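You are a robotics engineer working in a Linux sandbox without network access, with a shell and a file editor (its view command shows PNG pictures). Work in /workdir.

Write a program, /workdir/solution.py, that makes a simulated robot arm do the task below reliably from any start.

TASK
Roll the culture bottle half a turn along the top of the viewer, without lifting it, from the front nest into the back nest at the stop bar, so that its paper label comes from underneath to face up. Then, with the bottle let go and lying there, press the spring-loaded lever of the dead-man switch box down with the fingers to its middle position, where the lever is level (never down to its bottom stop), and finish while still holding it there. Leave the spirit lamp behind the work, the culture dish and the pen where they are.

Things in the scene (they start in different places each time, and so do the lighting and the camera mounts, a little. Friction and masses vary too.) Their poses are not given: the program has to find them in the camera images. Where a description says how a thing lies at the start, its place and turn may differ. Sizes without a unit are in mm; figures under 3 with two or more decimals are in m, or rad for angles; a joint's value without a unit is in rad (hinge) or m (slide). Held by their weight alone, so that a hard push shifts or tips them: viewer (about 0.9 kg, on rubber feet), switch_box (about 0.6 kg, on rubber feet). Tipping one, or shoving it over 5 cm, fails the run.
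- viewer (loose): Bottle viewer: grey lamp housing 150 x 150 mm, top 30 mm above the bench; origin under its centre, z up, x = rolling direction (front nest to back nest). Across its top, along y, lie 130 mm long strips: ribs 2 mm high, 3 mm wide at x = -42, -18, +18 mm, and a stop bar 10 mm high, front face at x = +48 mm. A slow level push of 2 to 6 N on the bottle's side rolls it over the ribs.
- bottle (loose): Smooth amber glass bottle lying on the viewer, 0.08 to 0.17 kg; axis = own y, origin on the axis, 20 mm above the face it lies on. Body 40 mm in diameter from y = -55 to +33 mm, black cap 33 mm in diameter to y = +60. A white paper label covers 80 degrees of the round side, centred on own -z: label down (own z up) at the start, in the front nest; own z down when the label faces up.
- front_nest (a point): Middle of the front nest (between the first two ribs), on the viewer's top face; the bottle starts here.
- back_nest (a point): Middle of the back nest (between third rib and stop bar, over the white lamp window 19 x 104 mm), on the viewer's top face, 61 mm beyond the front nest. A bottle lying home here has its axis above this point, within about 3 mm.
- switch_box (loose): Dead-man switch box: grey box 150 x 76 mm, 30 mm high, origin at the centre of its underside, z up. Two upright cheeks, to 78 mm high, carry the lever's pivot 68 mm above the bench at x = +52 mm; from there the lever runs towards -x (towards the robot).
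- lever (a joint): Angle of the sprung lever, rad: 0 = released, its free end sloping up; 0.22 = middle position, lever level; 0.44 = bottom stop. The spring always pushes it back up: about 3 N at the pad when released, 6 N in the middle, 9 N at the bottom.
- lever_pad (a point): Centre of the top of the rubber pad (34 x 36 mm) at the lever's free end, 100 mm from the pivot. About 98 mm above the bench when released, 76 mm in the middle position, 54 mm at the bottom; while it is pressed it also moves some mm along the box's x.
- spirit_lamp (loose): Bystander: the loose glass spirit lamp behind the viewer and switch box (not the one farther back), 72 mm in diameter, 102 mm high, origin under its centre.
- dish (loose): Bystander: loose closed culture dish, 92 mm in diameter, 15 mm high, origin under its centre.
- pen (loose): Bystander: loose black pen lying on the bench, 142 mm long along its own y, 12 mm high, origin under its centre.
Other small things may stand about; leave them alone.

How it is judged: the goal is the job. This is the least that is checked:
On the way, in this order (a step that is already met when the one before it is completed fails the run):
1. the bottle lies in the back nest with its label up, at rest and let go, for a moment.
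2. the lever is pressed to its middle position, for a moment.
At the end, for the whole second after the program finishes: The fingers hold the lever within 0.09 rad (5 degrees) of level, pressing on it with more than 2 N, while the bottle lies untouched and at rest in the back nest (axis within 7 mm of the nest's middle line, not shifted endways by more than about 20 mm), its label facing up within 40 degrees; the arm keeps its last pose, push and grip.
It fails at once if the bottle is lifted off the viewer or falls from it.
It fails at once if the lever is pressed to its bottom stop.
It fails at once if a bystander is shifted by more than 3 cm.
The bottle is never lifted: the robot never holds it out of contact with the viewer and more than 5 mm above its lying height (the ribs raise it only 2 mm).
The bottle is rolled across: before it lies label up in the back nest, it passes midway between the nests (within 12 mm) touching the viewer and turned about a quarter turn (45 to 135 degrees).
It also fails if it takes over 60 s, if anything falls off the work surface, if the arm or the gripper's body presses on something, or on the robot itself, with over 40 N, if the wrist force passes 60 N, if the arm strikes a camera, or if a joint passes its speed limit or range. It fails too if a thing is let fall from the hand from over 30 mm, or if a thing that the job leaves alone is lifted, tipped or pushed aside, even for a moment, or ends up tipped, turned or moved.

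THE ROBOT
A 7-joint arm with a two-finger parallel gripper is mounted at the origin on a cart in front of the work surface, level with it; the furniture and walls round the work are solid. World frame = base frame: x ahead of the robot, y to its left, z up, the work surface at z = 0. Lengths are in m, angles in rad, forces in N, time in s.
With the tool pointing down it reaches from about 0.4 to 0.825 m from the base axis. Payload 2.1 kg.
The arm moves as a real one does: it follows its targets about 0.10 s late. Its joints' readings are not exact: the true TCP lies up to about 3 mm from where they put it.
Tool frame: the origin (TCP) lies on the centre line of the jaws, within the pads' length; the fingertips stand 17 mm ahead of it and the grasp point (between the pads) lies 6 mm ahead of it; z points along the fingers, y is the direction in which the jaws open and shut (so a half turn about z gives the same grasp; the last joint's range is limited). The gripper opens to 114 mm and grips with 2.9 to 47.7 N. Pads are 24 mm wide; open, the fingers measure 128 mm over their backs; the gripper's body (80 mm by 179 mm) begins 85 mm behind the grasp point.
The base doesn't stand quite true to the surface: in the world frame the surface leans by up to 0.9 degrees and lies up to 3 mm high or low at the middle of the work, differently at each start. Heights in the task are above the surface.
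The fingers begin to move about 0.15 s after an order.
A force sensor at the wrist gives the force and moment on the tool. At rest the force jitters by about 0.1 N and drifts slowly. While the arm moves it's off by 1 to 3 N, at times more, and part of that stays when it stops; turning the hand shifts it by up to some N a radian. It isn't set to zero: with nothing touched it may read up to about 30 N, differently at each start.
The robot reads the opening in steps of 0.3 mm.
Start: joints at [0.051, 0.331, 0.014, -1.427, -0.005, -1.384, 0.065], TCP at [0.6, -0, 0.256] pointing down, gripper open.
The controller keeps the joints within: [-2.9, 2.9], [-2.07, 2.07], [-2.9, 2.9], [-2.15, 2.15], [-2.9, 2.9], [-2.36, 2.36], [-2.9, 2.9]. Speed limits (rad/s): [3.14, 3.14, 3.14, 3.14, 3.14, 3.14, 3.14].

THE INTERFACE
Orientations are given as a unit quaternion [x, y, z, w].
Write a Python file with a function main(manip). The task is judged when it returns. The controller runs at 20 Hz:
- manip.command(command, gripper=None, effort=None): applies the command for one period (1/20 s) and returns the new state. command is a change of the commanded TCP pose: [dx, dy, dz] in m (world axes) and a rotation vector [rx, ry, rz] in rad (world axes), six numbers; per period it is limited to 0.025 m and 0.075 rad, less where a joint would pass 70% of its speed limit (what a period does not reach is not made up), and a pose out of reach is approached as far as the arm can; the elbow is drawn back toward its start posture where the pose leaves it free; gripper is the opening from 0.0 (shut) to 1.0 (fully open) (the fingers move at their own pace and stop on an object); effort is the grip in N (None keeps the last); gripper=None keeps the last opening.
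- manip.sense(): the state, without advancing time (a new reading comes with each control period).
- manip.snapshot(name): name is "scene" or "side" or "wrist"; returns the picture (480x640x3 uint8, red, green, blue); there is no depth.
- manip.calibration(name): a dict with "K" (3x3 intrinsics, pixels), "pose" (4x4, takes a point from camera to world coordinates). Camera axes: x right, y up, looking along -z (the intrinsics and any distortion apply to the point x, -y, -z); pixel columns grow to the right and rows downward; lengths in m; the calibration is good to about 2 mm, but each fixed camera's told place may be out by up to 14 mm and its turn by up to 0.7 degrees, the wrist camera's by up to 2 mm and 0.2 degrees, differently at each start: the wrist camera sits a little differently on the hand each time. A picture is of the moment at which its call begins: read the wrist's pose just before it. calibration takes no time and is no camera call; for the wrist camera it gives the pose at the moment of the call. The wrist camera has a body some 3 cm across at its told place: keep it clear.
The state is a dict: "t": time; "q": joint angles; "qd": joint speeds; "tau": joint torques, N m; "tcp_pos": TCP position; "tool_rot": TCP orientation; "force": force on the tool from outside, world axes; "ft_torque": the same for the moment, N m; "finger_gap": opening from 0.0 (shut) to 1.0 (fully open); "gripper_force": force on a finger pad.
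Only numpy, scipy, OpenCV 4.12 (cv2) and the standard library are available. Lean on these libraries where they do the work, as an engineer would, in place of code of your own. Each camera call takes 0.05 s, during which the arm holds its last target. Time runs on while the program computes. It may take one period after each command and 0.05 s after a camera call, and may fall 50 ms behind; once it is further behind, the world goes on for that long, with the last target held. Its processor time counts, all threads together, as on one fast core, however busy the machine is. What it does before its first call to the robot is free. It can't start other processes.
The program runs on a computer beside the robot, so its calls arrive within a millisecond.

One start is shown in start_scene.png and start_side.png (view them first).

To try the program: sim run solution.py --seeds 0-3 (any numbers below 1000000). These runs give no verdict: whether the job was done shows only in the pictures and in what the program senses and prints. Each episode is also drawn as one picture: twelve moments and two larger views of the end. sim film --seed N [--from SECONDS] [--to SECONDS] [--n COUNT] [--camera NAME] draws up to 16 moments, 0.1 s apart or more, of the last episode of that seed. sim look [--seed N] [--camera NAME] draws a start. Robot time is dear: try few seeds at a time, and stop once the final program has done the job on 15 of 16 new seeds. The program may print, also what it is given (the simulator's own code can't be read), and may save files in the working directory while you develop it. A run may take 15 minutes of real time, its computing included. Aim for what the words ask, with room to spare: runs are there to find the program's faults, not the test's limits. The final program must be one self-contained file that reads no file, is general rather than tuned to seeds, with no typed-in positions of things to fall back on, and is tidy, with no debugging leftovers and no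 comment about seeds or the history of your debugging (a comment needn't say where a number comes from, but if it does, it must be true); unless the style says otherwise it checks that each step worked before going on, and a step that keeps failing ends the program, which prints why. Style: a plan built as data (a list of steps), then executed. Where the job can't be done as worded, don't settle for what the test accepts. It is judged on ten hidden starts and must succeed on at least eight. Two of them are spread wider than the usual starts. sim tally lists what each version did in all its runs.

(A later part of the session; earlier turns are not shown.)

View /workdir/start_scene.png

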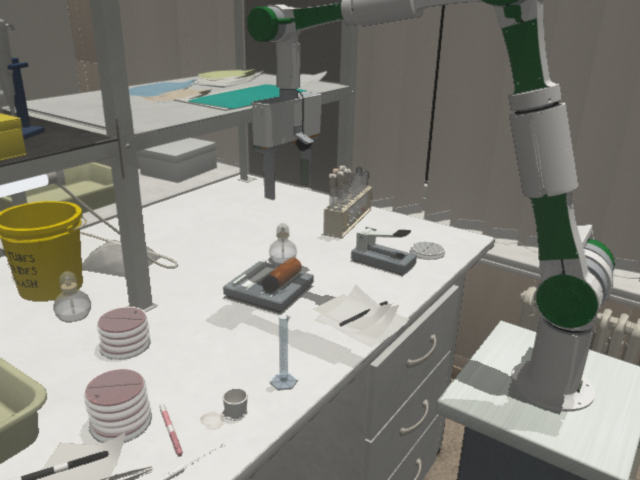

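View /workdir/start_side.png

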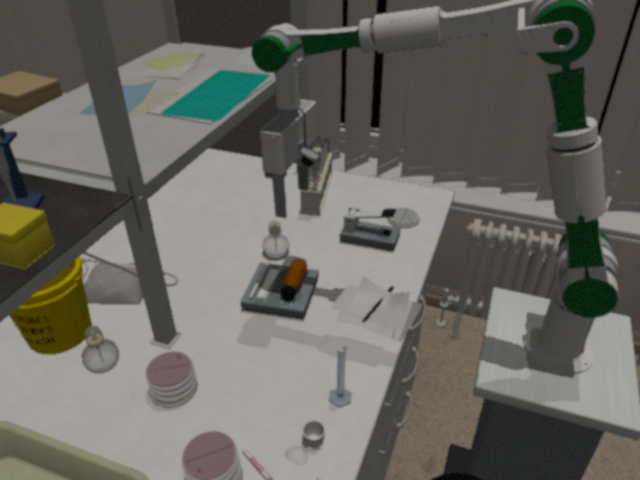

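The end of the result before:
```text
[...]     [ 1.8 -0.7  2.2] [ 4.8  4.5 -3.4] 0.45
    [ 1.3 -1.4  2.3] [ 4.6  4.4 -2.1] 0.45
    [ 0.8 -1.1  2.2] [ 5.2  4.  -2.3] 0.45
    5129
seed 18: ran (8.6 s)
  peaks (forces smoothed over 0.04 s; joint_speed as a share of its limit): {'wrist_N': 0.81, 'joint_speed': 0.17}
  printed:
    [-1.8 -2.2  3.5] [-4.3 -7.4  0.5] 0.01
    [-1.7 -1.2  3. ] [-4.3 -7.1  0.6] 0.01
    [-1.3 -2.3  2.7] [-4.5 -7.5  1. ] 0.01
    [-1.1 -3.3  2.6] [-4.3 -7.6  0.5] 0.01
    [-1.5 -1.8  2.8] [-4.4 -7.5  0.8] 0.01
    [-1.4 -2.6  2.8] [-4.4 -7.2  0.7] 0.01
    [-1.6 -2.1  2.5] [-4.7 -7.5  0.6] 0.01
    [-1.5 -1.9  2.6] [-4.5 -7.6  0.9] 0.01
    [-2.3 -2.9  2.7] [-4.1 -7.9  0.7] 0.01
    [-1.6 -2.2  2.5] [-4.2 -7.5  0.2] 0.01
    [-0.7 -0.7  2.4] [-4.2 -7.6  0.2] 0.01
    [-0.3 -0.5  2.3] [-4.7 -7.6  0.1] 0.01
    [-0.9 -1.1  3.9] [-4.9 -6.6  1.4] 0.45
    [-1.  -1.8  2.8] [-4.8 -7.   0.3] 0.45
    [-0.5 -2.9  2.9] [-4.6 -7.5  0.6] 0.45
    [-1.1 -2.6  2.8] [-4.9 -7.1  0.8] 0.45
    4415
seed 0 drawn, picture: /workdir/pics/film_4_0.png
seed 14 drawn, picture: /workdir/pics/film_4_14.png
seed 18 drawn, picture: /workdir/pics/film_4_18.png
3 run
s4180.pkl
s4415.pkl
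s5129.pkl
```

```bash
cd /workdir; python3 -c "
import cv2,numpy as np,pickle
rows=[]
for f in ['4180','5129','4415']:
    d=pickle.load(open(f'data/s{f}.pkl','rb'))
    rows.append(np.hstack([d[i][2][...,::-1] for i in (3,5,6)]))
cv2.imwrite('m.png',np.vstack(rows))
d=pickle.load(open(f'data/s4180.pkl','rb'))
cv2.imwrite('m2.png',np.vstack([np.hstack([d[i][2][...,::-1] for i in j]) for j in[(1,2),(7,8)]]))
"
```

View /workdir/m.png

View /workdir/m2.png

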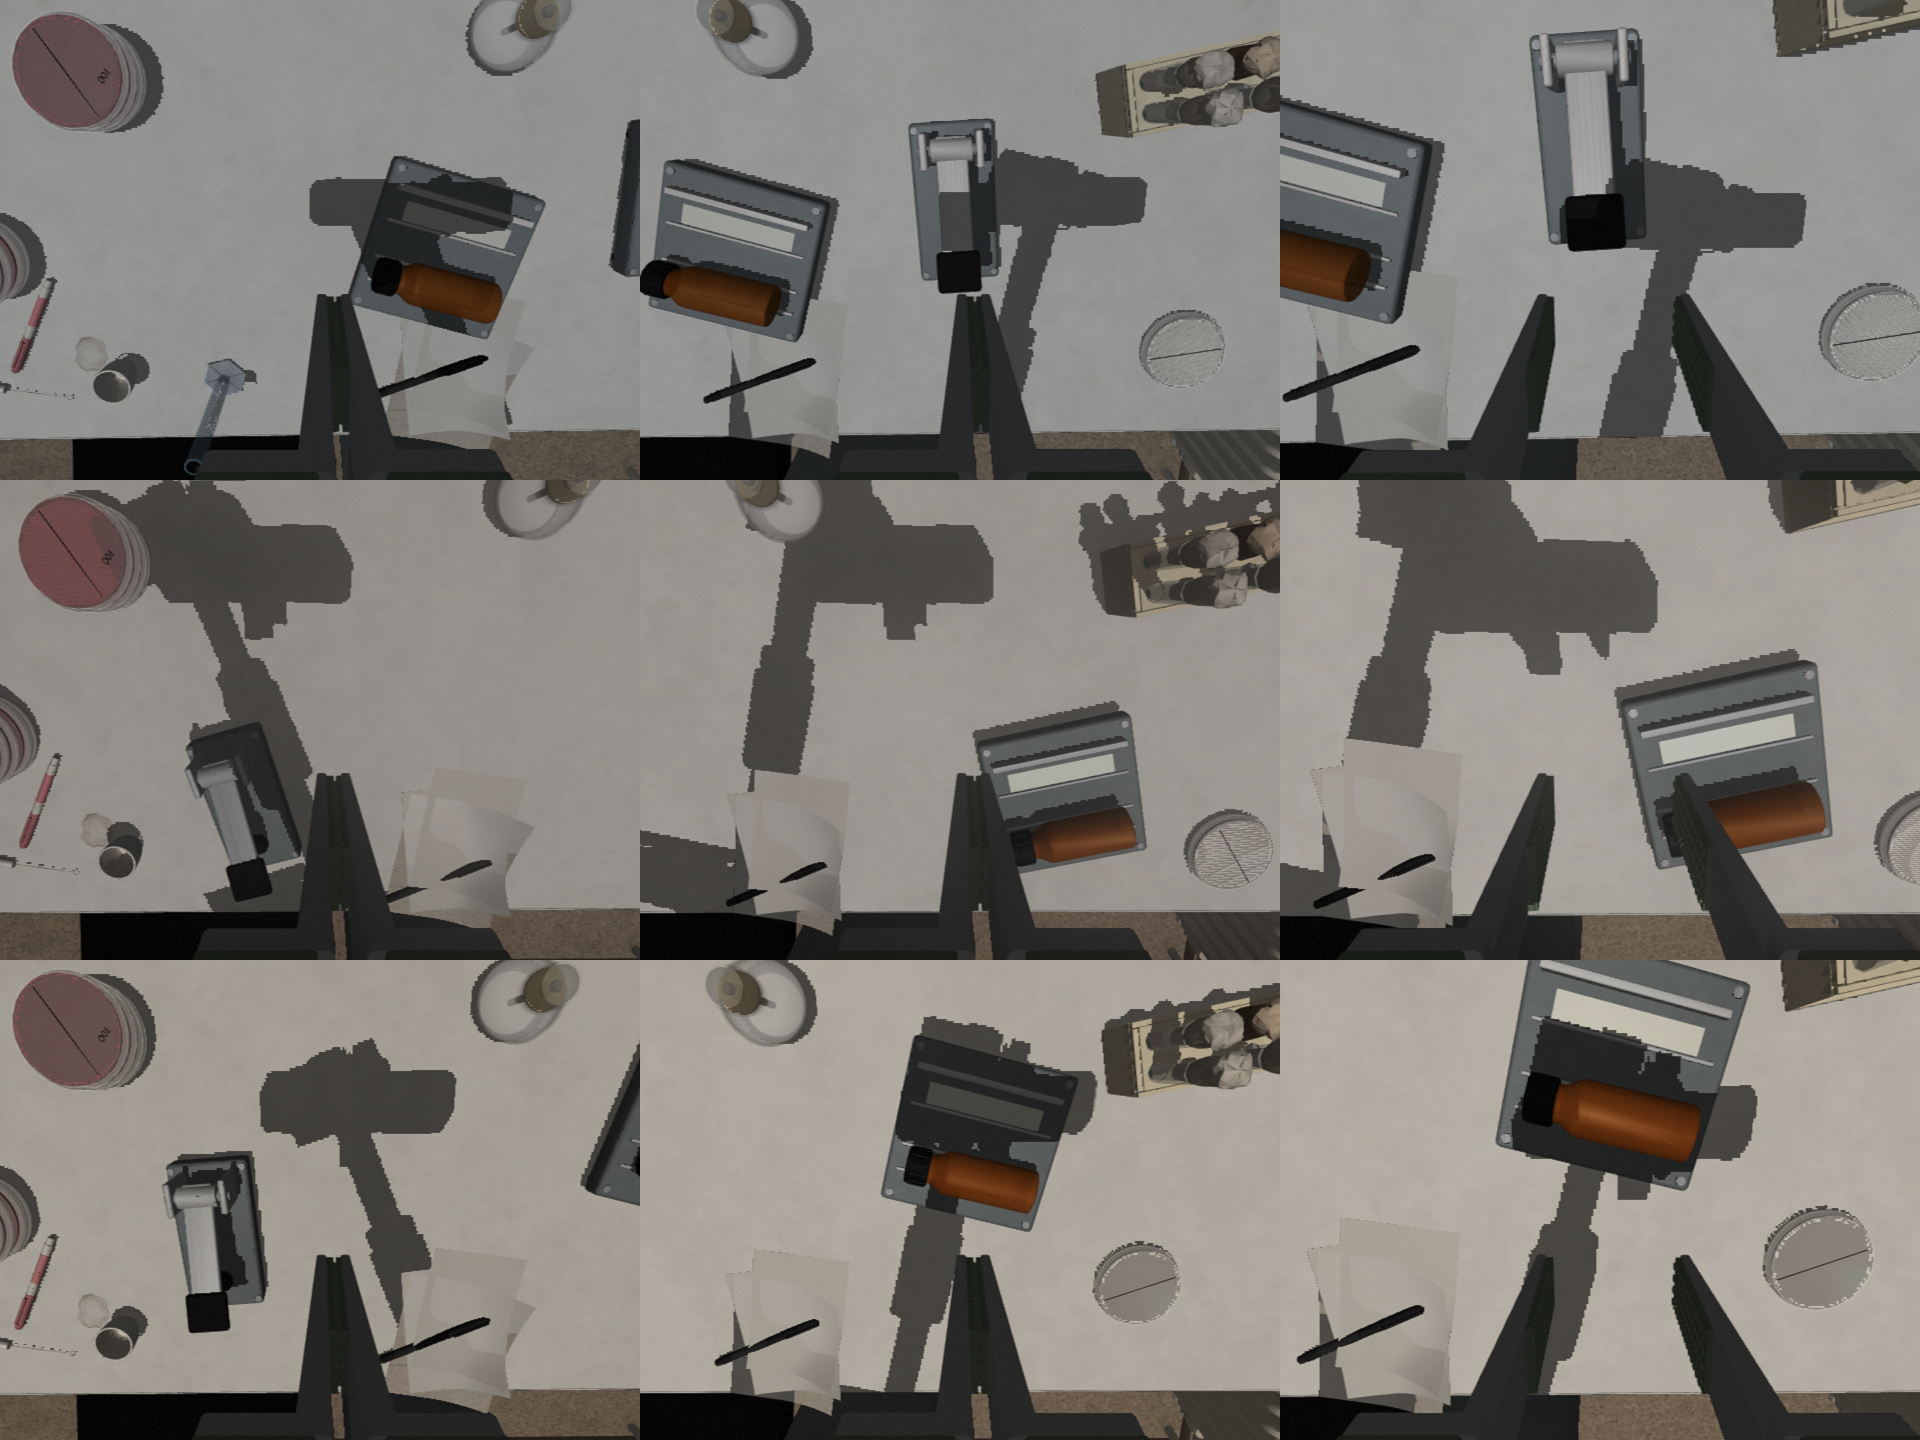

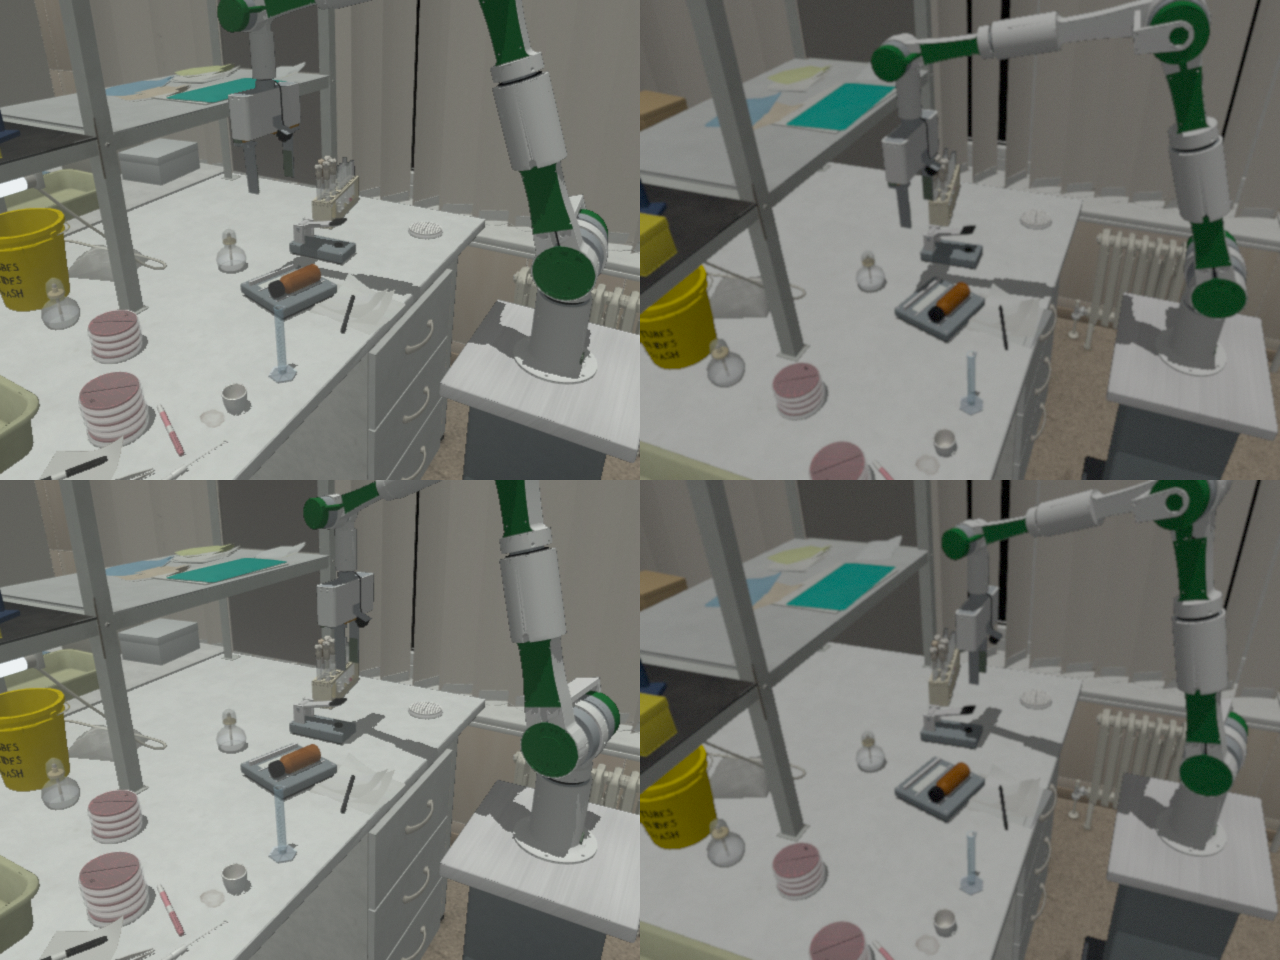

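```bash
cd /workdir; cat > u.py <<'E'
import cv2,numpy as np,pickle
np.set_printoptions(precision=4,suppress=True)
def ray(c,u,v):
    K=c['K'];d=np.array([(u-K[0,2])/K[0,0],-(v-K[1,2])/K[1,1],-1]);d=c['pose'][:3,:3]@d
    return c['pose'][:3,3],d/np.linalg.norm(d)
def tri(*rs):
    A=0;b=0
    for o,d in rs:
        M=np.eye(3)-np.outer(d,d);A=A+M;b=b+M@o
    return np.linalg.solve(A,b)
def proj(c,P):
    q=(P-c['pose'][:3,3])@c['pose'][:3,:3];K=c['K']
    return np.stack([K[0,2]+K[0,0]*q[...,0]/-q[...,2],K[1,2]-K[1,1]*q[...,1]/-q[...,2]],-1)
E
python3 -c "
from u import *
d=pickle.load(open('data/s4180.pkl','rb'))
sc,sd=d[1][1],d[2][1]
print(tri(ray(sc,107,143),ray(sd,126,205)),tri(ray(sc,328,75),ray(sd,285,68)),tri(ray(sc,135,308),ray(sd,155,352)))
print('cyl top',tri(ray(sc,279,312),ray(sd,332,354)),'tubes',tri(ray(sc,322,160),ray(sd,297,152)))
print('drawn cam',tri(ray(sc,285,133),ray(sd,290,168)))
ims=[d[6][2][0:280,220:420],d[5][2][130:360,0:220],d[4][2][130:400,150:420],d[4][2][100:330,440:640]]
cv2.imwrite('m.png',np.hstack([cv2.resize(i,None,fx=800/i.shape[0],fy=800/i.shape[0],interpolation=cv2.INTER_CUBIC)[...,::-1] for i in ims[:3]]))
cv2.imwrite('m2.png',cv2.resize(d[4][2],None,fx=2,fy=2)[...,::-1])
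"
```

View /workdir/m.png

```text
[0.7598 0.2588 0.3552] [ 0.8047 -0.5779  0.3422] [0.7663 0.2672 0.0062]
cyl top [0.3829 0.2695 0.1222] tubes [ 0.7158 -0.4071  0.1511]
drawn cam [ 0.5612 -0.0114  0.3294]
```

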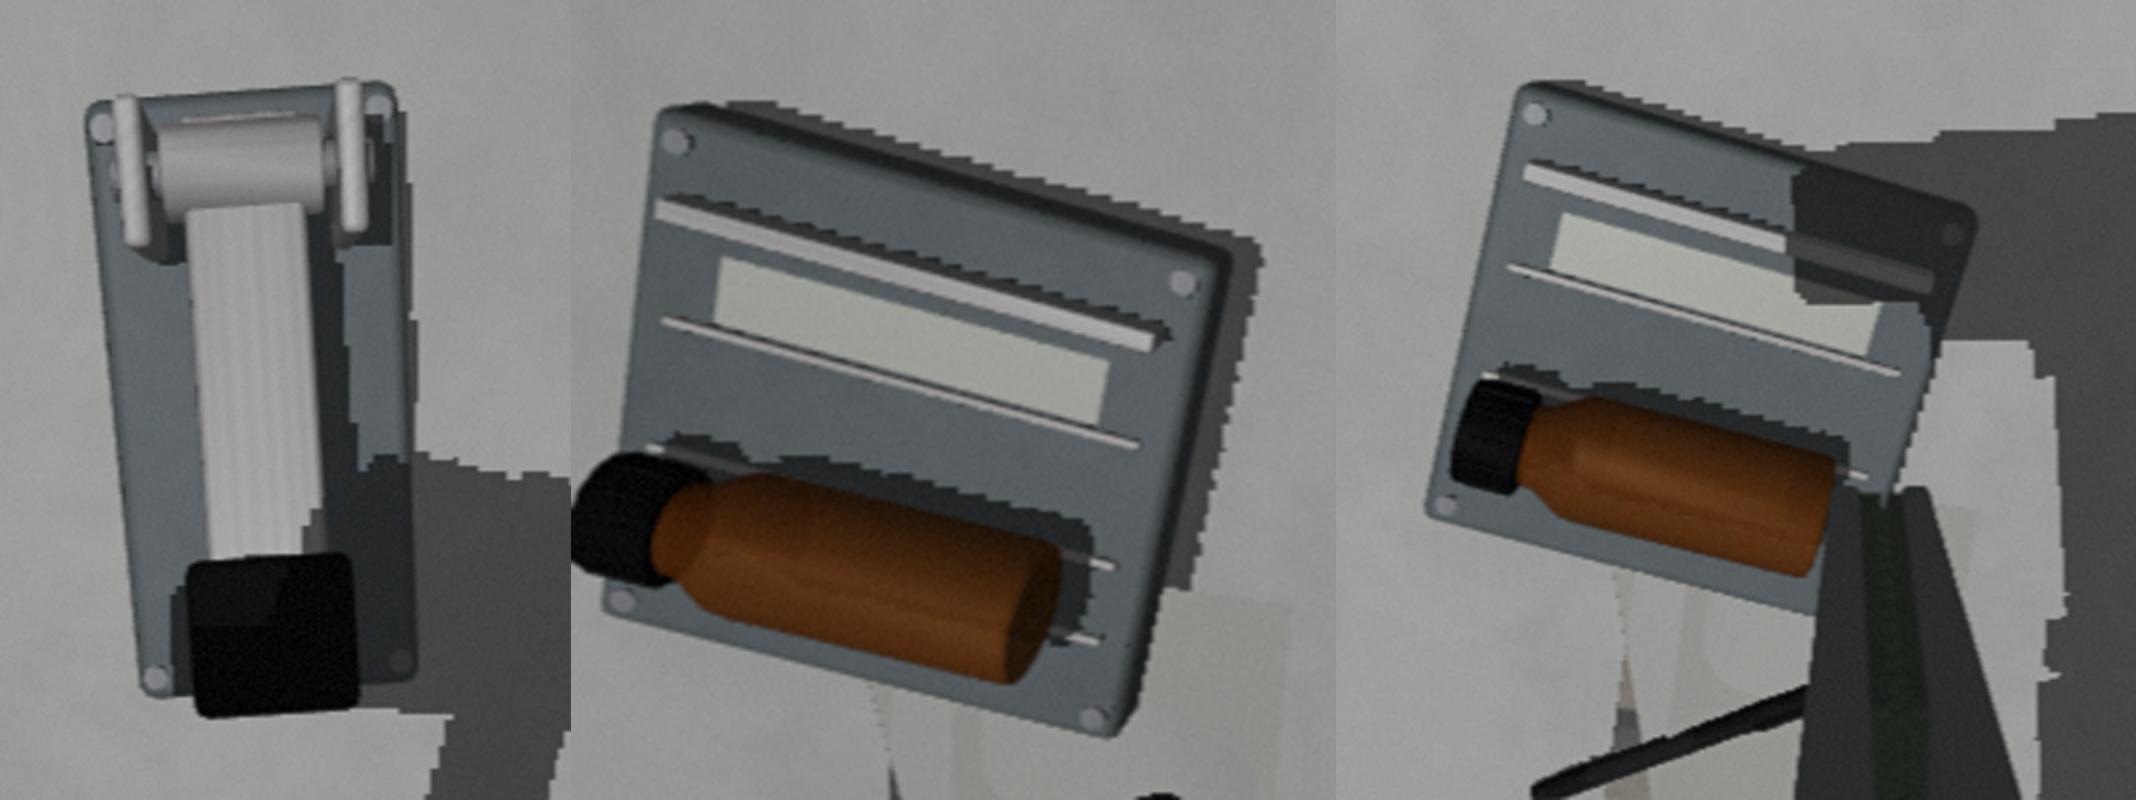

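```bash
cd /workdir; cat > t1.py <<'E'
from u import *
d=pickle.load(open('data/s4180.pkl','rb'))
# screws in view 5 and 4 (crop coordinates -> pixels)
def v5(x,y): return ray(d[5][1],(x-571+.5)/(800/230)-.5,130+(y+.5)/(800/230)-.5)
def v4(x,y): return ray(d[4][1],150+(x-1336+.5)/(800/270)-.5,130+(y+.5)/(800/270)-.5)
S=[tri(v5(676,141),v4(1535,113)),tri(v5(1183,283),v4(1952,233)),tri(v5(622,600),v4(1445,504))]
print(S,np.linalg.norm(S[0]-S[1]),np.linalg.norm(S[0]-S[2]))
def rect(v,o,yaw,z,h=.09):
    g=np.arange(-h,h,.00025)[::-1];X,Y=np.meshgrid(g,g,indexing='ij')
    P=np.stack([o[0]+X*np.cos(yaw)-Y*np.sin(yaw),o[1]+X*np.sin(yaw)+Y*np.cos(yaw),X*0+z],-1)
    uv=proj(v[1],P).astype('f4');im=cv2.remap(v[2],uv[...,0],uv[...,1],cv2.INTER_CUBIC)[...,::-1].copy()
    im=cv2.convertScaleAbs(im,alpha=1.4)
    for k in range(0,721,40):
        for j in range(0,721,40): cv2.circle(im,(k,j),2 if k!=360 and j!=360 else 3,(0,0,255),-1)
    return im
o=(S[1]+S[2])/2;e=S[0]-S[2];yaw=np.arctan2(e[1],e[0])
def on(r,z): return r[0]+r[1]*(z-r[0][2])/r[1][2]
def v6(x,y): return ray(d[6][1],220+(x+.5)/(800/280)-.5,(y+.5)/(800/280)-.5)
z=o[2]
B=[on(v6(*p),z) for p in[(103,127),(378,103),(155,680),(400,660)]]
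ob=np.mean(B,0);e=B[0]+B[1]-B[2]-B[3];yb=np.arctan2(e[1],e[0]);print(o,yaw,ob,yb)
cv2.imwrite('m.png',np.vstack([np.hstack([rect(d[4],o,yaw,z-.001),rect(d[5],o,yaw,z+.009),rect(d[6],ob,yb,z-.001)]),np.hstack([rect(d[6],ob,yb,z+.047),rect(d[6],ob,yb,z+.067),rect(d[4],ob,yb,z+.067)])]))
E
python3 t1.py
```

View /workdir/m.png

```text
[array([0.6196, 0.0961, 0.0359]), array([ 0.582 , -0.0331,  0.035 ]), array([0.4902, 0.1341, 0.0359])] 0.13450873569836916 0.13487476423564523
[0.5361 0.0505 0.0355] -0.2856705784839664 [ 0.5884 -0.1632  0.0355] 0.061638697063400374
```

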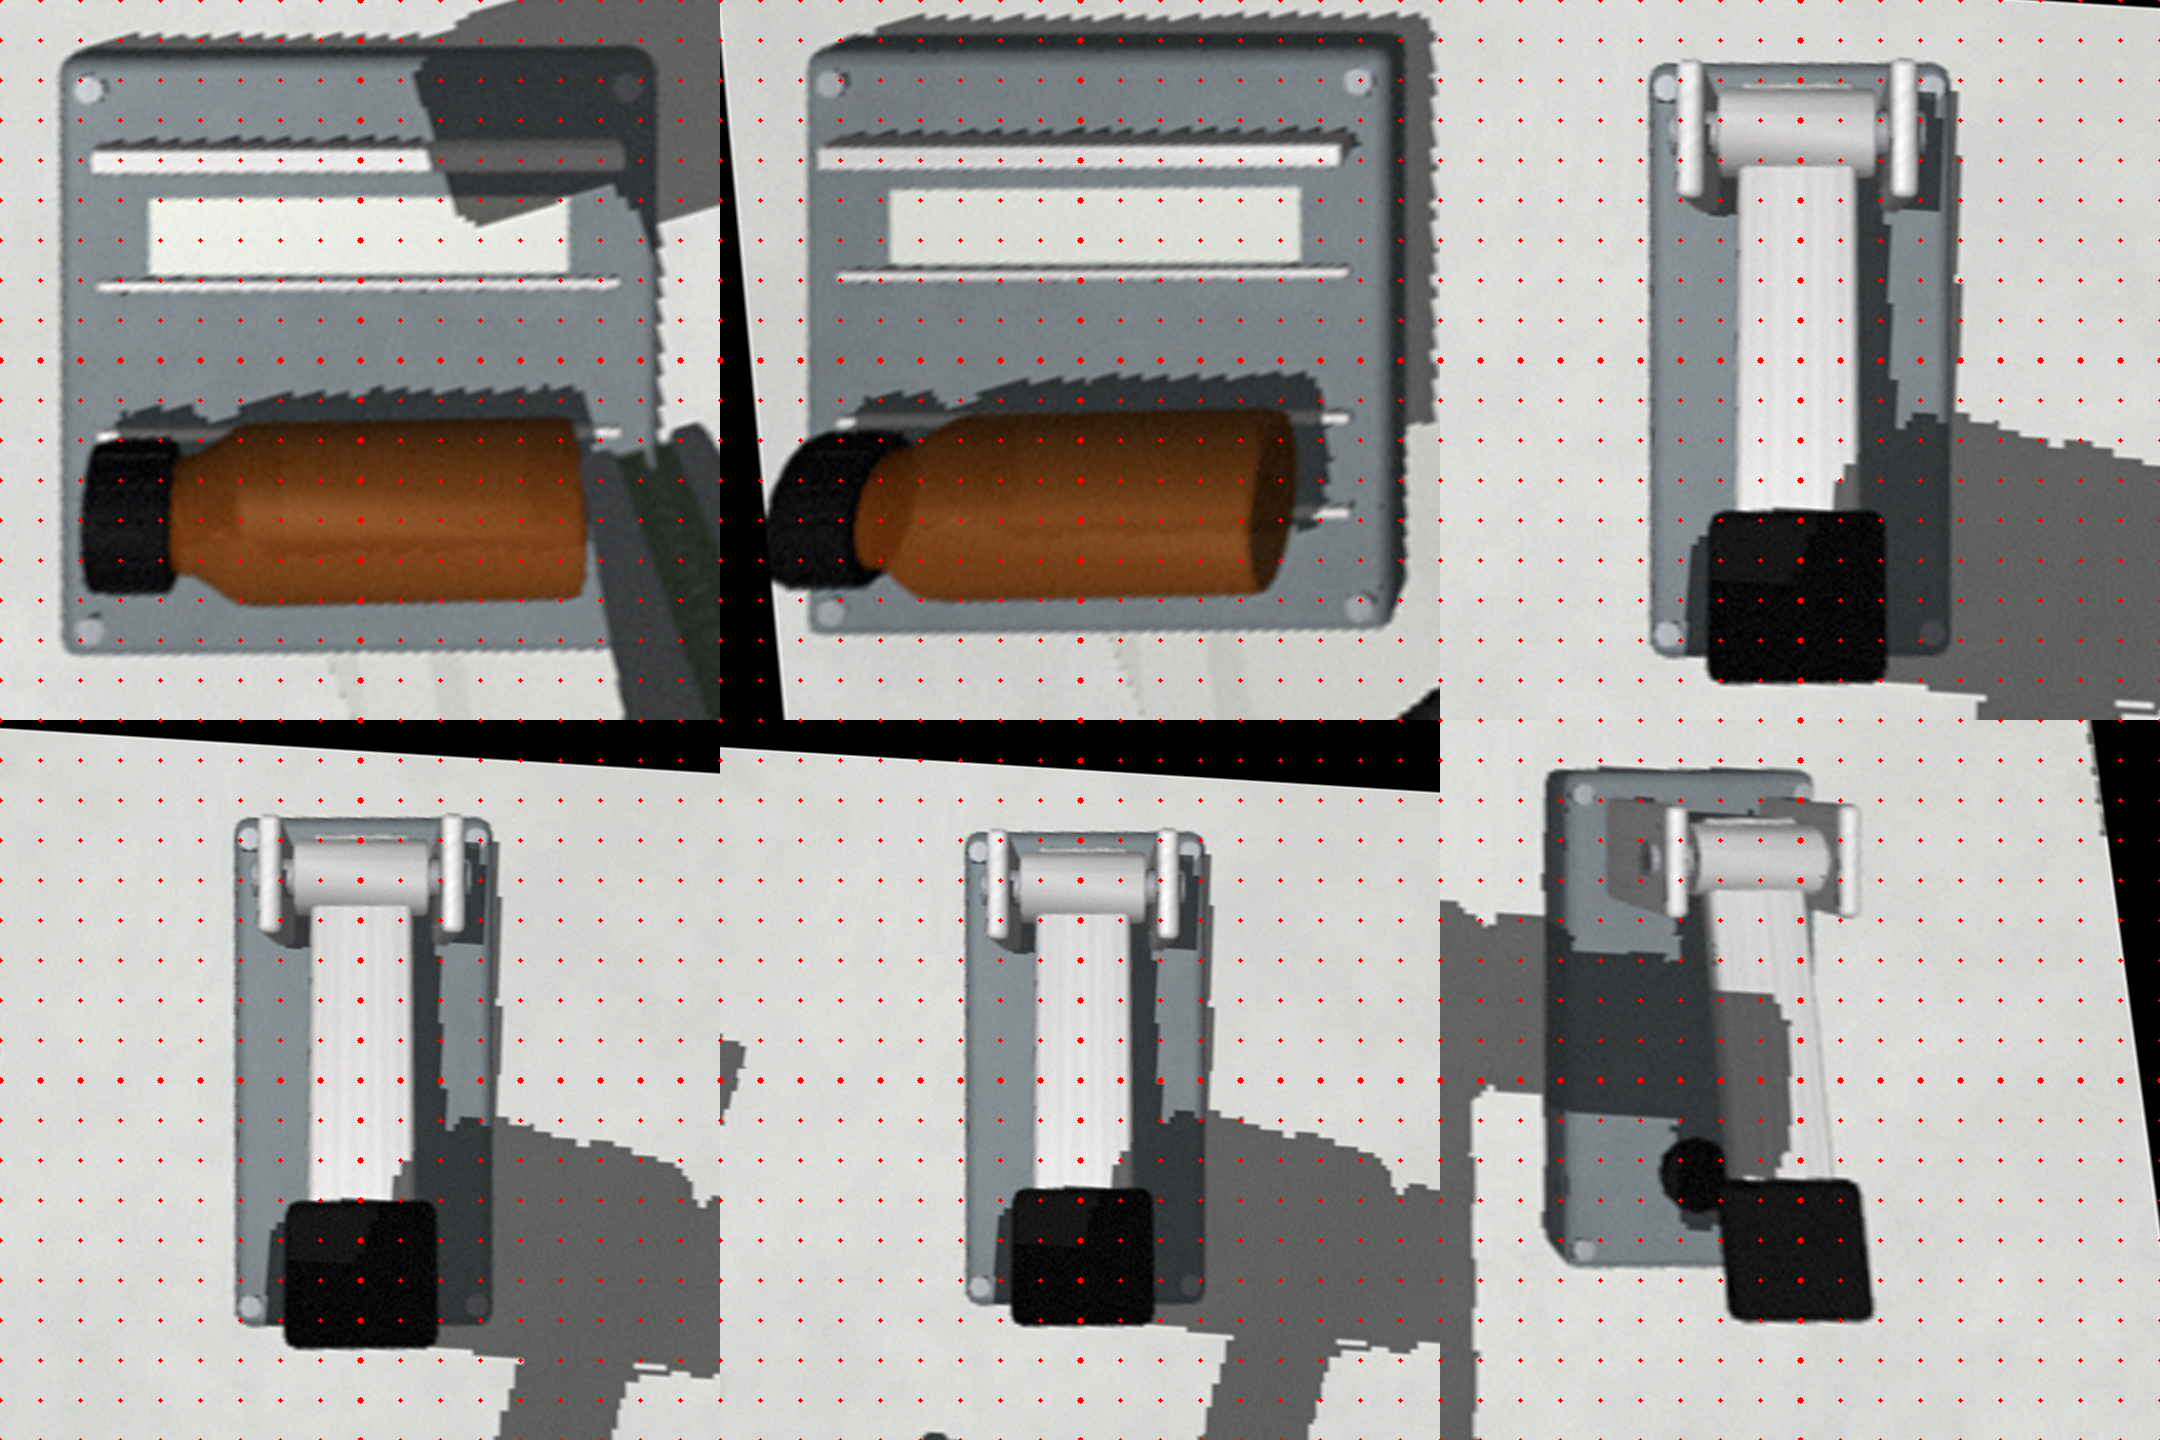

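```bash
cd /workdir; cat > solution.py <<'E'
"""Roll the culture bottle into the viewer's back nest, then hold the dead-man lever level.

The viewer and the switch box are found by fitting edge models to wrist-camera pictures.
The job itself is the list PLAN at the end of the file. Units: m, rad, N, s.
"""
from dataclasses import dataclass, field
from typing import Callable

import cv2
import numpy as np
from scipy.ndimage import gaussian_filter1d, map_coordinates
from scipy.optimize import least_squares
from scipy.spatial.transform import Rotation

MM = 1e-3
UP = np.array([0.0, 0.0, 1.0])

# Robot
PERIOD = 0.05
TIP_AHEAD = 17 * MM             # fingertips beyond the TCP
FINGER_HALF_WIDTH = 12 * MM
FULL_OPENING = 114 * MM
TRAVEL_HEIGHT = 0.17            # fingertips clear everything on the bench
MAX_RAISED_X = 0.62             # keeps the raised wrist camera in front of the shelf
SURVEY_OFFSETS = [(-0.02, 0.17, 0.03), (-0.02, 0.0, 0.03), (-0.02, -0.17, 0.03)]
SEARCH_AREA = ((0.38, 0.80), (-0.45, 0.45))

# Viewer and bottle, in the viewer's frame
VIEWER_TOP = 30 * MM
BACK_NEST_X = 31 * MM
BOTTLE_RADIUS = 20 * MM
AXIS_HEIGHT = VIEWER_TOP + BOTTLE_RADIUS
GLASS_MIDDLE_Y = -8 * MM        # middle of the amber part, along the bottle's own y
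PUSH_OPENING = 42 * MM

# Switch box, in its own frame
PIVOT = np.array([52, 0, 68]) * MM
LEVER_LENGTH = 100 * MM
PAD_RISE = 8 * MM               # top of the pad above the lever's centre line
LEVEL_ANGLE = 0.22


class StepFailed(Exception):
    """A step did not do what it should."""


def require(condition, reason):
    if not condition:
        raise StepFailed(reason)


# ---------------------------------------------------------------- geometry

@dataclass
class Pose:
    """Place and turn of a thing that stands on the bench."""
    origin: np.ndarray
    yaw: float

    @property
    def rotation(self):
        return Rotation.from_euler("z", self.yaw).as_matrix()

    def to_world(self, points):
        return np.asarray(points) @ self.rotation.T + self.origin

    def to_local(self, points):
        return (np.asarray(points) - self.origin) @ self.rotation


def on_lever(along, across, rise, angle=0.0):
    """A point fixed to the lever, in the switch box's frame, at the given lever angle."""
    slope = Rotation.from_euler("y", LEVEL_ANGLE - angle)
    return PIVOT + slope.apply([-along, across, rise])


def pad_centre(angle):
    return on_lever(LEVER_LENGTH, 0.0, PAD_RISE, angle)


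class EdgeModel:
    """Points on a thing's visible edges, each with the direction in which it gets brighter."""

    def __init__(self, name):
        self.name = name
        self.points = np.empty((0, 3))
        self.normals = np.empty((0, 3))
        self.is_outline = np.empty(0, bool)

    def add_rectangle(self, place, xs, ys, bright, sides="xXyY", outline=False):
        """Add sides of a rectangle given in mm; place maps its (x, y) to the thing's frame.

        In sides, a small letter names the side at the low end of that axis, a capital the high.
        """
        (x0, x1), (y0, y1) = xs, ys
        ends = {"x": ((x0, y0), (x0, y1), (-1, 0)), "X": ((x1, y0), (x1, y1), (1, 0)),
                "y": ((x0, y0), (x1, y0), (0, -1)), "Y": ((x0, y1), (x1, y1), (0, 1))}
        for side in sides:
            start, end, outward = map(np.array, ends[side])
            count = int(np.clip(np.linalg.norm(end - start) / 4, 2, 14))
            for share in np.linspace(0.15, 0.85, count):
                spot = (start + share * (end - start)) * MM
                point = place(*spot)
                normal = (place(*(spot + outward * MM)) - point) / MM
                self.points = np.vstack([self.points, point])
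                self.normals = np.vstack([self.normals, -normal if bright else normal])
                self.is_outline = np.append(self.is_outline, outline)


def at_height(height_mm):
    return lambda x, y: np.array([x, y, height_mm * MM])


def viewer_model():
    model = EdgeModel("viewer")
    model.add_rectangle(at_height(29), (-75, 75), (-75, 75), bright=False, outline=True)
    model.add_rectangle(at_height(30), (21.5, 40.5), (-52, 52), bright=True, sides="XyY")
    model.add_rectangle(at_height(32), (16.5, 19.5), (-65, 65), bright=True, sides="x")
    model.add_rectangle(at_height(40), (48, 54), (-65, 65), bright=True)
    return model


def switch_model():
    model = EdgeModel("switch box")
    model.add_rectangle(at_height(29), (-75, 75), (-38, 38), bright=False, sides="yY", outline=True)
    model.add_rectangle(at_height(78), (38, 66), (20, 25), bright=True)
    model.add_rectangle(at_height(78), (38, 66), (-25, -20), bright=True)
    model.add_rectangle(lambda x, y: on_lever(x, y, 4 * MM), (15, 80), (-12, 12),
                        bright=True, sides="yY")
    model.add_rectangle(lambda x, y: on_lever(x, y, PAD_RISE), (83, 117), (-18, 18), bright=False)
    return model


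# ---------------------------------------------------------------- vision

class View:
    """A wrist-camera picture, taken with the fingers shut, and its calibration."""

    def __init__(self, image, calibration, state):
        self.image = image
        self.grey = cv2.GaussianBlur(image.astype(np.float32).mean(axis=2), (0, 0), 0.7)
        self.intrinsics = np.asarray(calibration["K"])
        pose = np.asarray(calibration["pose"])
        self.centre = pose[:3, 3]
        self.axes = pose[:3, :3] * [1, -1, -1]
        self.clear = self._mask_out_hand(state)

    def _mask_out_hand(self, state):
        tool = Rotation.from_quat(state["tool_rot"])
        clear = np.ones(self.grey.shape, np.uint8)
        fingers = [(x, s * y, z) for x in (-13, 13) for s in (-1, 1) for y, z in ((11, 20), (17, -60))]
        carriage = [(x, y, z) for x in (-13, 13) for y in (-45, 45) for z in (-52, -75)]
        for part in (fingers, carriage):
            pixels = self.project(state["tcp_pos"] + tool.apply(np.array(part) * MM))
            cv2.fillConvexPoly(clear, cv2.convexHull(pixels.astype(np.int32)), 0)
        return clear

    def project(self, points):
        homogeneous = (points - self.centre) @ self.axes @ self.intrinsics.T
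        return homogeneous[..., :2] / homogeneous[..., 2:]

    def sees(self, pixels):
        return map_coordinates(self.clear, [pixels[..., 1], pixels[..., 0]], order=0) > 0

    def sample(self, layer, points):
        """Values of an image layer at a 2-D array of world points, and which of them are seen."""
        pixels = self.project(points).astype(np.float32)
        return cv2.remap(layer, pixels, None, cv2.INTER_LINEAR), self.sees(pixels)


def plan_gradient(views, grid, height):
    """Soft-limited gradient of log brightness on a level plane, averaged over the views."""
    points = np.dstack([*grid, np.full_like(grid[0], height)])
    total, count = np.zeros((2, *grid[0].shape), np.float32), 0
    for view in views:
        grey, seen = view.sample(view.grey, points)
        seen = cv2.erode(seen.astype(np.uint8), np.ones((5, 5)))
        gradient = np.array(np.gradient(cv2.GaussianBlur(np.log(grey + 8), (0, 0), 0.8)))
        total += seen * gradient / (np.hypot(*gradient) + 0.06)
        count = count + seen
    return total / np.maximum(count, 1.5).astype(np.float32)


def search(model, views, cell=2.5 * MM, margin=46):
    """Rough pose: the place and turn in the work area at which the edge model matches best."""
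    xs, ys = (np.arange(lo - margin * cell, hi + margin * cell, cell) for lo, hi in SEARCH_AREA)
    grid = np.meshgrid(xs, ys, indexing="ij")
    heights = np.round(model.points[:, 2], 2)
    gradients = {height: plan_gradient(views, grid, height) for height in set(heights)}
    rows, columns = len(xs) - 2 * margin, len(ys) - 2 * margin
    best_score, best = -np.inf, None
    for yaw in np.radians(np.arange(-66, 67, 3)):
        turn = Pose(np.zeros(3), yaw)
        offsets = np.round(turn.to_world(model.points)[:, :2] / cell).astype(int) + margin
        score = np.zeros((rows, columns), np.float32)
        for (i, j), normal, height in zip(offsets, turn.to_world(model.normals), heights):
            along_x, along_y = gradients[height][:, i:i + rows, j:j + columns]
            score += float(normal[0]) * along_x + float(normal[1]) * along_y
        i, j = np.unravel_index(score.argmax(), score.shape)
        if score[i, j] > best_score:
            best_score, best = score[i, j], Pose(np.array([xs[i + margin], ys[j + margin], 0.0]), yaw)
    return best


def match_edges(model, pose, view, reach):
    """Look across each visible model edge for the picture's edge, up to reach pixels away.

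    Returns the indices of the matched points, their pixels, their directions across the edge,
    and the number of points that were looked for.
    """
    points = pose.to_world(model.points)
    normals = model.normals @ pose.rotation.T
    pixels = view.project(points)
    tangent = view.project(points + MM * np.cross(UP, normals)) - pixels
    across = tangent[:, ::-1] * [-1, 1] / np.linalg.norm(tangent, axis=1, keepdims=True)
    across *= np.sign(np.sum(across * (view.project(points + MM * normals) - pixels), axis=1))[:, None]

    steps = np.arange(-reach - 1, reach + 1.01, 0.25)
    lines = pixels[:, None] + steps[:, None] * across[:, None]
    profile = map_coordinates(view.grey, [lines[..., 1], lines[..., 0]], order=1)
    slope = gaussian_filter1d(profile, 2, axis=1, order=1) * 4
    peak = np.argmax(slope * np.exp(-0.5 * (steps / reach) ** 2), axis=1)
    index = np.arange(len(points))
    contrast = slope[index, peak] / (profile[index, peak] + 8)

    # The top edge of a housing is its outline only where the wall below it is hidden.
    wall_shows = model.is_outline & (np.sum(normals * (view.centre - points), axis=1) > 0)
    visible = view.sees(lines).all(axis=1) & ~wall_shows
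    found = np.flatnonzero(visible & (contrast > 0.05) & (np.abs(steps[peak]) < reach))
    return found, lines[found, peak[found]], across[found], visible.sum()


def fit(model, pose, views):
    """Refine a pose, height included. Returns it with the share of edge points that agree."""
    def misfit(values, matches):
        points = Pose(values[:3], values[3]).to_world(model.points)
        return np.concatenate([np.sum((view.project(points[found]) - pixels) * across, axis=1)
                               for view, (found, pixels, across, _) in zip(views, matches)])

    for reach in (8, 6, 4, 3, 3):
        matches = [match_edges(model, pose, view, reach) for view in views]
        require(sum(len(match[0]) for match in matches) > 30, f"too little of the {model.name} is seen")
        result = least_squares(misfit, [*pose.origin, pose.yaw], args=(matches,), loss="cauchy",
                               f_scale=reach / 4, x_scale=[MM, MM, MM, 0.01])
        pose = Pose(result.x[:3], result.x[3])
    return pose, np.sum(np.abs(result.fun) < 1.5) / sum(match[3] for match in matches)


def is_amber(colours):
    red, green, blue = np.moveaxis(colours.astype(np.float32), -1, 0)
    return (red > 1.45 * green) & (red > 2.0 * blue) & (red > 20)


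def find_bottle(viewer, view):
    """Pose of the bottle in the viewer's frame, from its amber outline."""
    ticks = np.arange(-90, 90) * MM
    plane = np.dstack([*np.meshgrid(ticks, ticks), np.full((len(ticks),) * 2, AXIS_HEIGHT)])
    colours, seen = view.sample(view.image, viewer.to_world(plane))
    glass = cv2.morphologyEx((is_amber(colours) & seen).astype(np.uint8), cv2.MORPH_OPEN, np.ones((2, 2)))
    require(glass.sum() > 800, "no bottle is seen on the viewer")
    moments = cv2.moments(cv2.convexHull(cv2.findNonZero(glass)))
    x, y = ticks[0] + MM * np.array([moments["m10"], moments["m01"]]) / moments["m00"]
    skew = -0.5 * np.arctan2(2 * moments["mu11"], moments["mu02"] - moments["mu20"])
    return Pose(np.array([x, y - GLASS_MIDDLE_Y, AXIS_HEIGHT]), skew)


def find_label(viewer, bottle, view):
    """Angle of the label's middle from straight up (positive: rolled past it), or None."""
    angles, ys = np.meshgrid(np.radians(np.arange(-90, 91, 2.0)), np.arange(-28, 8) * MM)
    outward = np.dstack([np.sin(angles), np.zeros_like(angles), np.cos(angles)])
    surface = viewer.to_world(bottle.to_world(BOTTLE_RADIUS * outward + ys[..., None] * [0, 1, 0]))
    colours, seen = view.sample(view.image, surface)
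    to_camera = view.centre - surface
    facing = np.sum(outward @ viewer.rotation.T * to_camera, axis=2) / np.linalg.norm(to_camera, axis=2)
    paper = (seen & (facing > 0.3) & (colours[..., 2] > 0.65 * colours[..., 0])).mean(axis=0) > 0.6
    return float(angles[0, paper].mean()) if paper.sum() > 15 else None


# ---------------------------------------------------------------- motion

class Arm:
    """Moves the middle of the fingertips, with the fingers pointing straight down."""

    def __init__(self, manip):
        self.manip = manip
        self.state = manip.sense()
        self.target = self.tip
        self.yaw = 0.0
        self.opening = self.state["finger_gap"]

    @property
    def tip(self):
        return self.state["tcp_pos"] + Rotation.from_quat(self.state["tool_rot"]).apply(TIP_AHEAD * UP)

    def _command(self, shift, turn):
        self.state = self.manip.command([*shift, *turn], gripper=self.opening)

    def step_to(self, target, yaw=None):
        yaw = self.yaw if yaw is None else yaw
        self._command(target - self.target, (yaw - self.yaw) * UP)
        self.target, self.yaw = np.array(target), yaw

    def hold(self, duration):
        """Stay put; returns the mean fingertip position and the mean force."""
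        readings = []
        for _ in range(round(duration / PERIOD)):
            self.step_to(self.target)
            readings.append((self.tip, self.state["force"]))
        return np.mean(readings, axis=0)

    def move(self, target, yaw=None, speed=0.2):
        """Straight minimum-jerk move at the given mean speed."""
        start, start_yaw = self.target, self.yaw
        turn = 0.0 if yaw is None else yaw - start_yaw
        duration = 0.4 + max(np.linalg.norm(target - start) / speed, abs(turn) / 0.6)
        for u in np.linspace(0, 1, round(duration / PERIOD) + 1)[1:]:
            share = u ** 3 * (10 - 15 * u + 6 * u * u)
            self.step_to(start + share * (target - start), start_yaw + share * turn)

    def trim(self):
        """In free air, take out the offset between the commanded and the measured pose."""
        self.hold(0.2)
        tip, _ = self.hold(0.3)
        wanted = Rotation.from_euler("xz", [np.pi, self.yaw])
        turn = (wanted * Rotation.from_quat(self.state["tool_rot"]).inv()).as_rotvec()
        error = self.target - tip
        require(np.linalg.norm(error) < 20 * MM and np.linalg.norm(turn) < 0.1,
                "the arm does not reach its target")
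        for _ in range(4):
            self._command(error / 4, turn / 4)

    def look(self):
        self.hold(0.35)
        state, calibration = self.manip.sense(), self.manip.calibration("wrist")
        return View(self.manip.snapshot("wrist"), calibration, state)
E
cat > t2.py <<'E'
from u import *
import solution as S,time
ims=[]
for f in ['4180','5129','4415']:
    d=pickle.load(open(f'data/s{f}.pkl','rb'))
    V=[S.View(d[i][2],d[i][1],d[i][3]) for i in(3,4,5)]
    im=[(v.image*(0.5+.5*v.clear[...,None])).astype('u1')[...,::-1].copy() for v in V]
    for m in(S.viewer_model(),S.switch_model()):
        t=time.process_time();p=S.search(m,V);t1=time.process_time();q,a=S.fit(m,p,V);print(f,m.name,len(m.points),p,q,a,t1-t,time.process_time()-t1)
        for v,i in zip(V,im):
            for u in v.project(q.to_world(m.points)): cv2.circle(i,tuple(np.round(u).astype(int)),1,(0,0,255),-1)
            if m.name=='viewer':
                try: print('   ',S.find_bottle(q,v))
                except Exception as e: print(e)
    ims.append(np.hstack(im))
cv2.imwrite('m.png',np.vstack(ims))
E
python3 t2.py
```

View /workdir/m.png

```text
4180 viewer 124 Pose(origin=array([0.535, 0.05 , 0.   ]), yaw=np.float64(-0.2617993877991494)) Pose(origin=array([0.537 , 0.0502, 0.0045]), yaw=np.float64(-0.27950045106384125)) 0.8737201365187713 0.30778322700000005 0.02695166899999979
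    Pose(origin=array([-0.0286, -0.0012,  0.05  ]), yaw=np.float64(-0.013034642593683504))
    Pose(origin=array([-0.0296,  0.009 ,  0.05  ]), yaw=np.float64(0.03928598523264238))
    Pose(origin=array([-0.031 ,  0.0042,  0.05  ]), yaw=np.float64(0.0580966460816919))
4180 switch box 126 Pose(origin=array([ 0.5875, -0.1625,  0.    ]), yaw=np.float64(0.05235987755982989)) Pose(origin=array([ 0.5882, -0.1639,  0.0013]), yaw=np.float64(0.0619490177861277)) 0.7894736842105263 0.3265918080000001 0.022937191999999884
5129 viewer 124 Pose(origin=array([ 0.4675, -0.2675,  0.    ]), yaw=np.float64(0.20943951023931956)) Pose(origin=array([ 0.4668, -0.2746, -0.0054]), yaw=np.float64(0.2179952141075579)) 0.9801324503311258 0.32052322099999975 0.02269096199999998
no bottle is seen on the viewer
    Pose(origin=array([-0.033 ,  0.0083,  0.05  ]), yaw=np.float64(0.04196543603860248))
    Pose(origin=array([-0.0341,  0.0001,  0.05  ]), yaw=np.float64(-0.10753217488864192))
5129 switch box 126 Pose(origin=array([0.4625, 0.245 , 0.    ]), yaw=np.float64(0.3141592653589793)) Pose(origin=array([ 0.4626,  0.249 , -0.0021]), yaw=np.float64(0.2879688514765053)) 0.7388888888888889 0.3403885689999999 0.028343250000000264
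4415 viewer 124 Pose(origin=array([ 0.61, -0.18,  0.  ]), yaw=np.float64(-0.2617993877991494)) Pose(origin=array([ 0.6096, -0.1802,  0.0036]), yaw=np.float64(-0.24704526159267037)) 0.9704641350210971 0.29627133100000025 0.024082090999999917
no bottle is seen on the viewer
    Pose(origin=array([-0.0303, -0.0112,  0.05  ]), yaw=np.float64(0.006080960117962818))
    Pose(origin=array([-0.0315, -0.006 ,  0.05  ]), yaw=np.float64(0.014732955251128284))
4415 switch box 126 Pose(origin=array([0.5125, 0.2725, 0.    ]), yaw=np.float64(0.10471975511965978)) Pose(origin=array([0.5128, 0.2725, 0.0026]), yaw=np.float64(0.08822611164504288)) 0.8562874251497006 0.3393830170000003 0.024735050999999952
```

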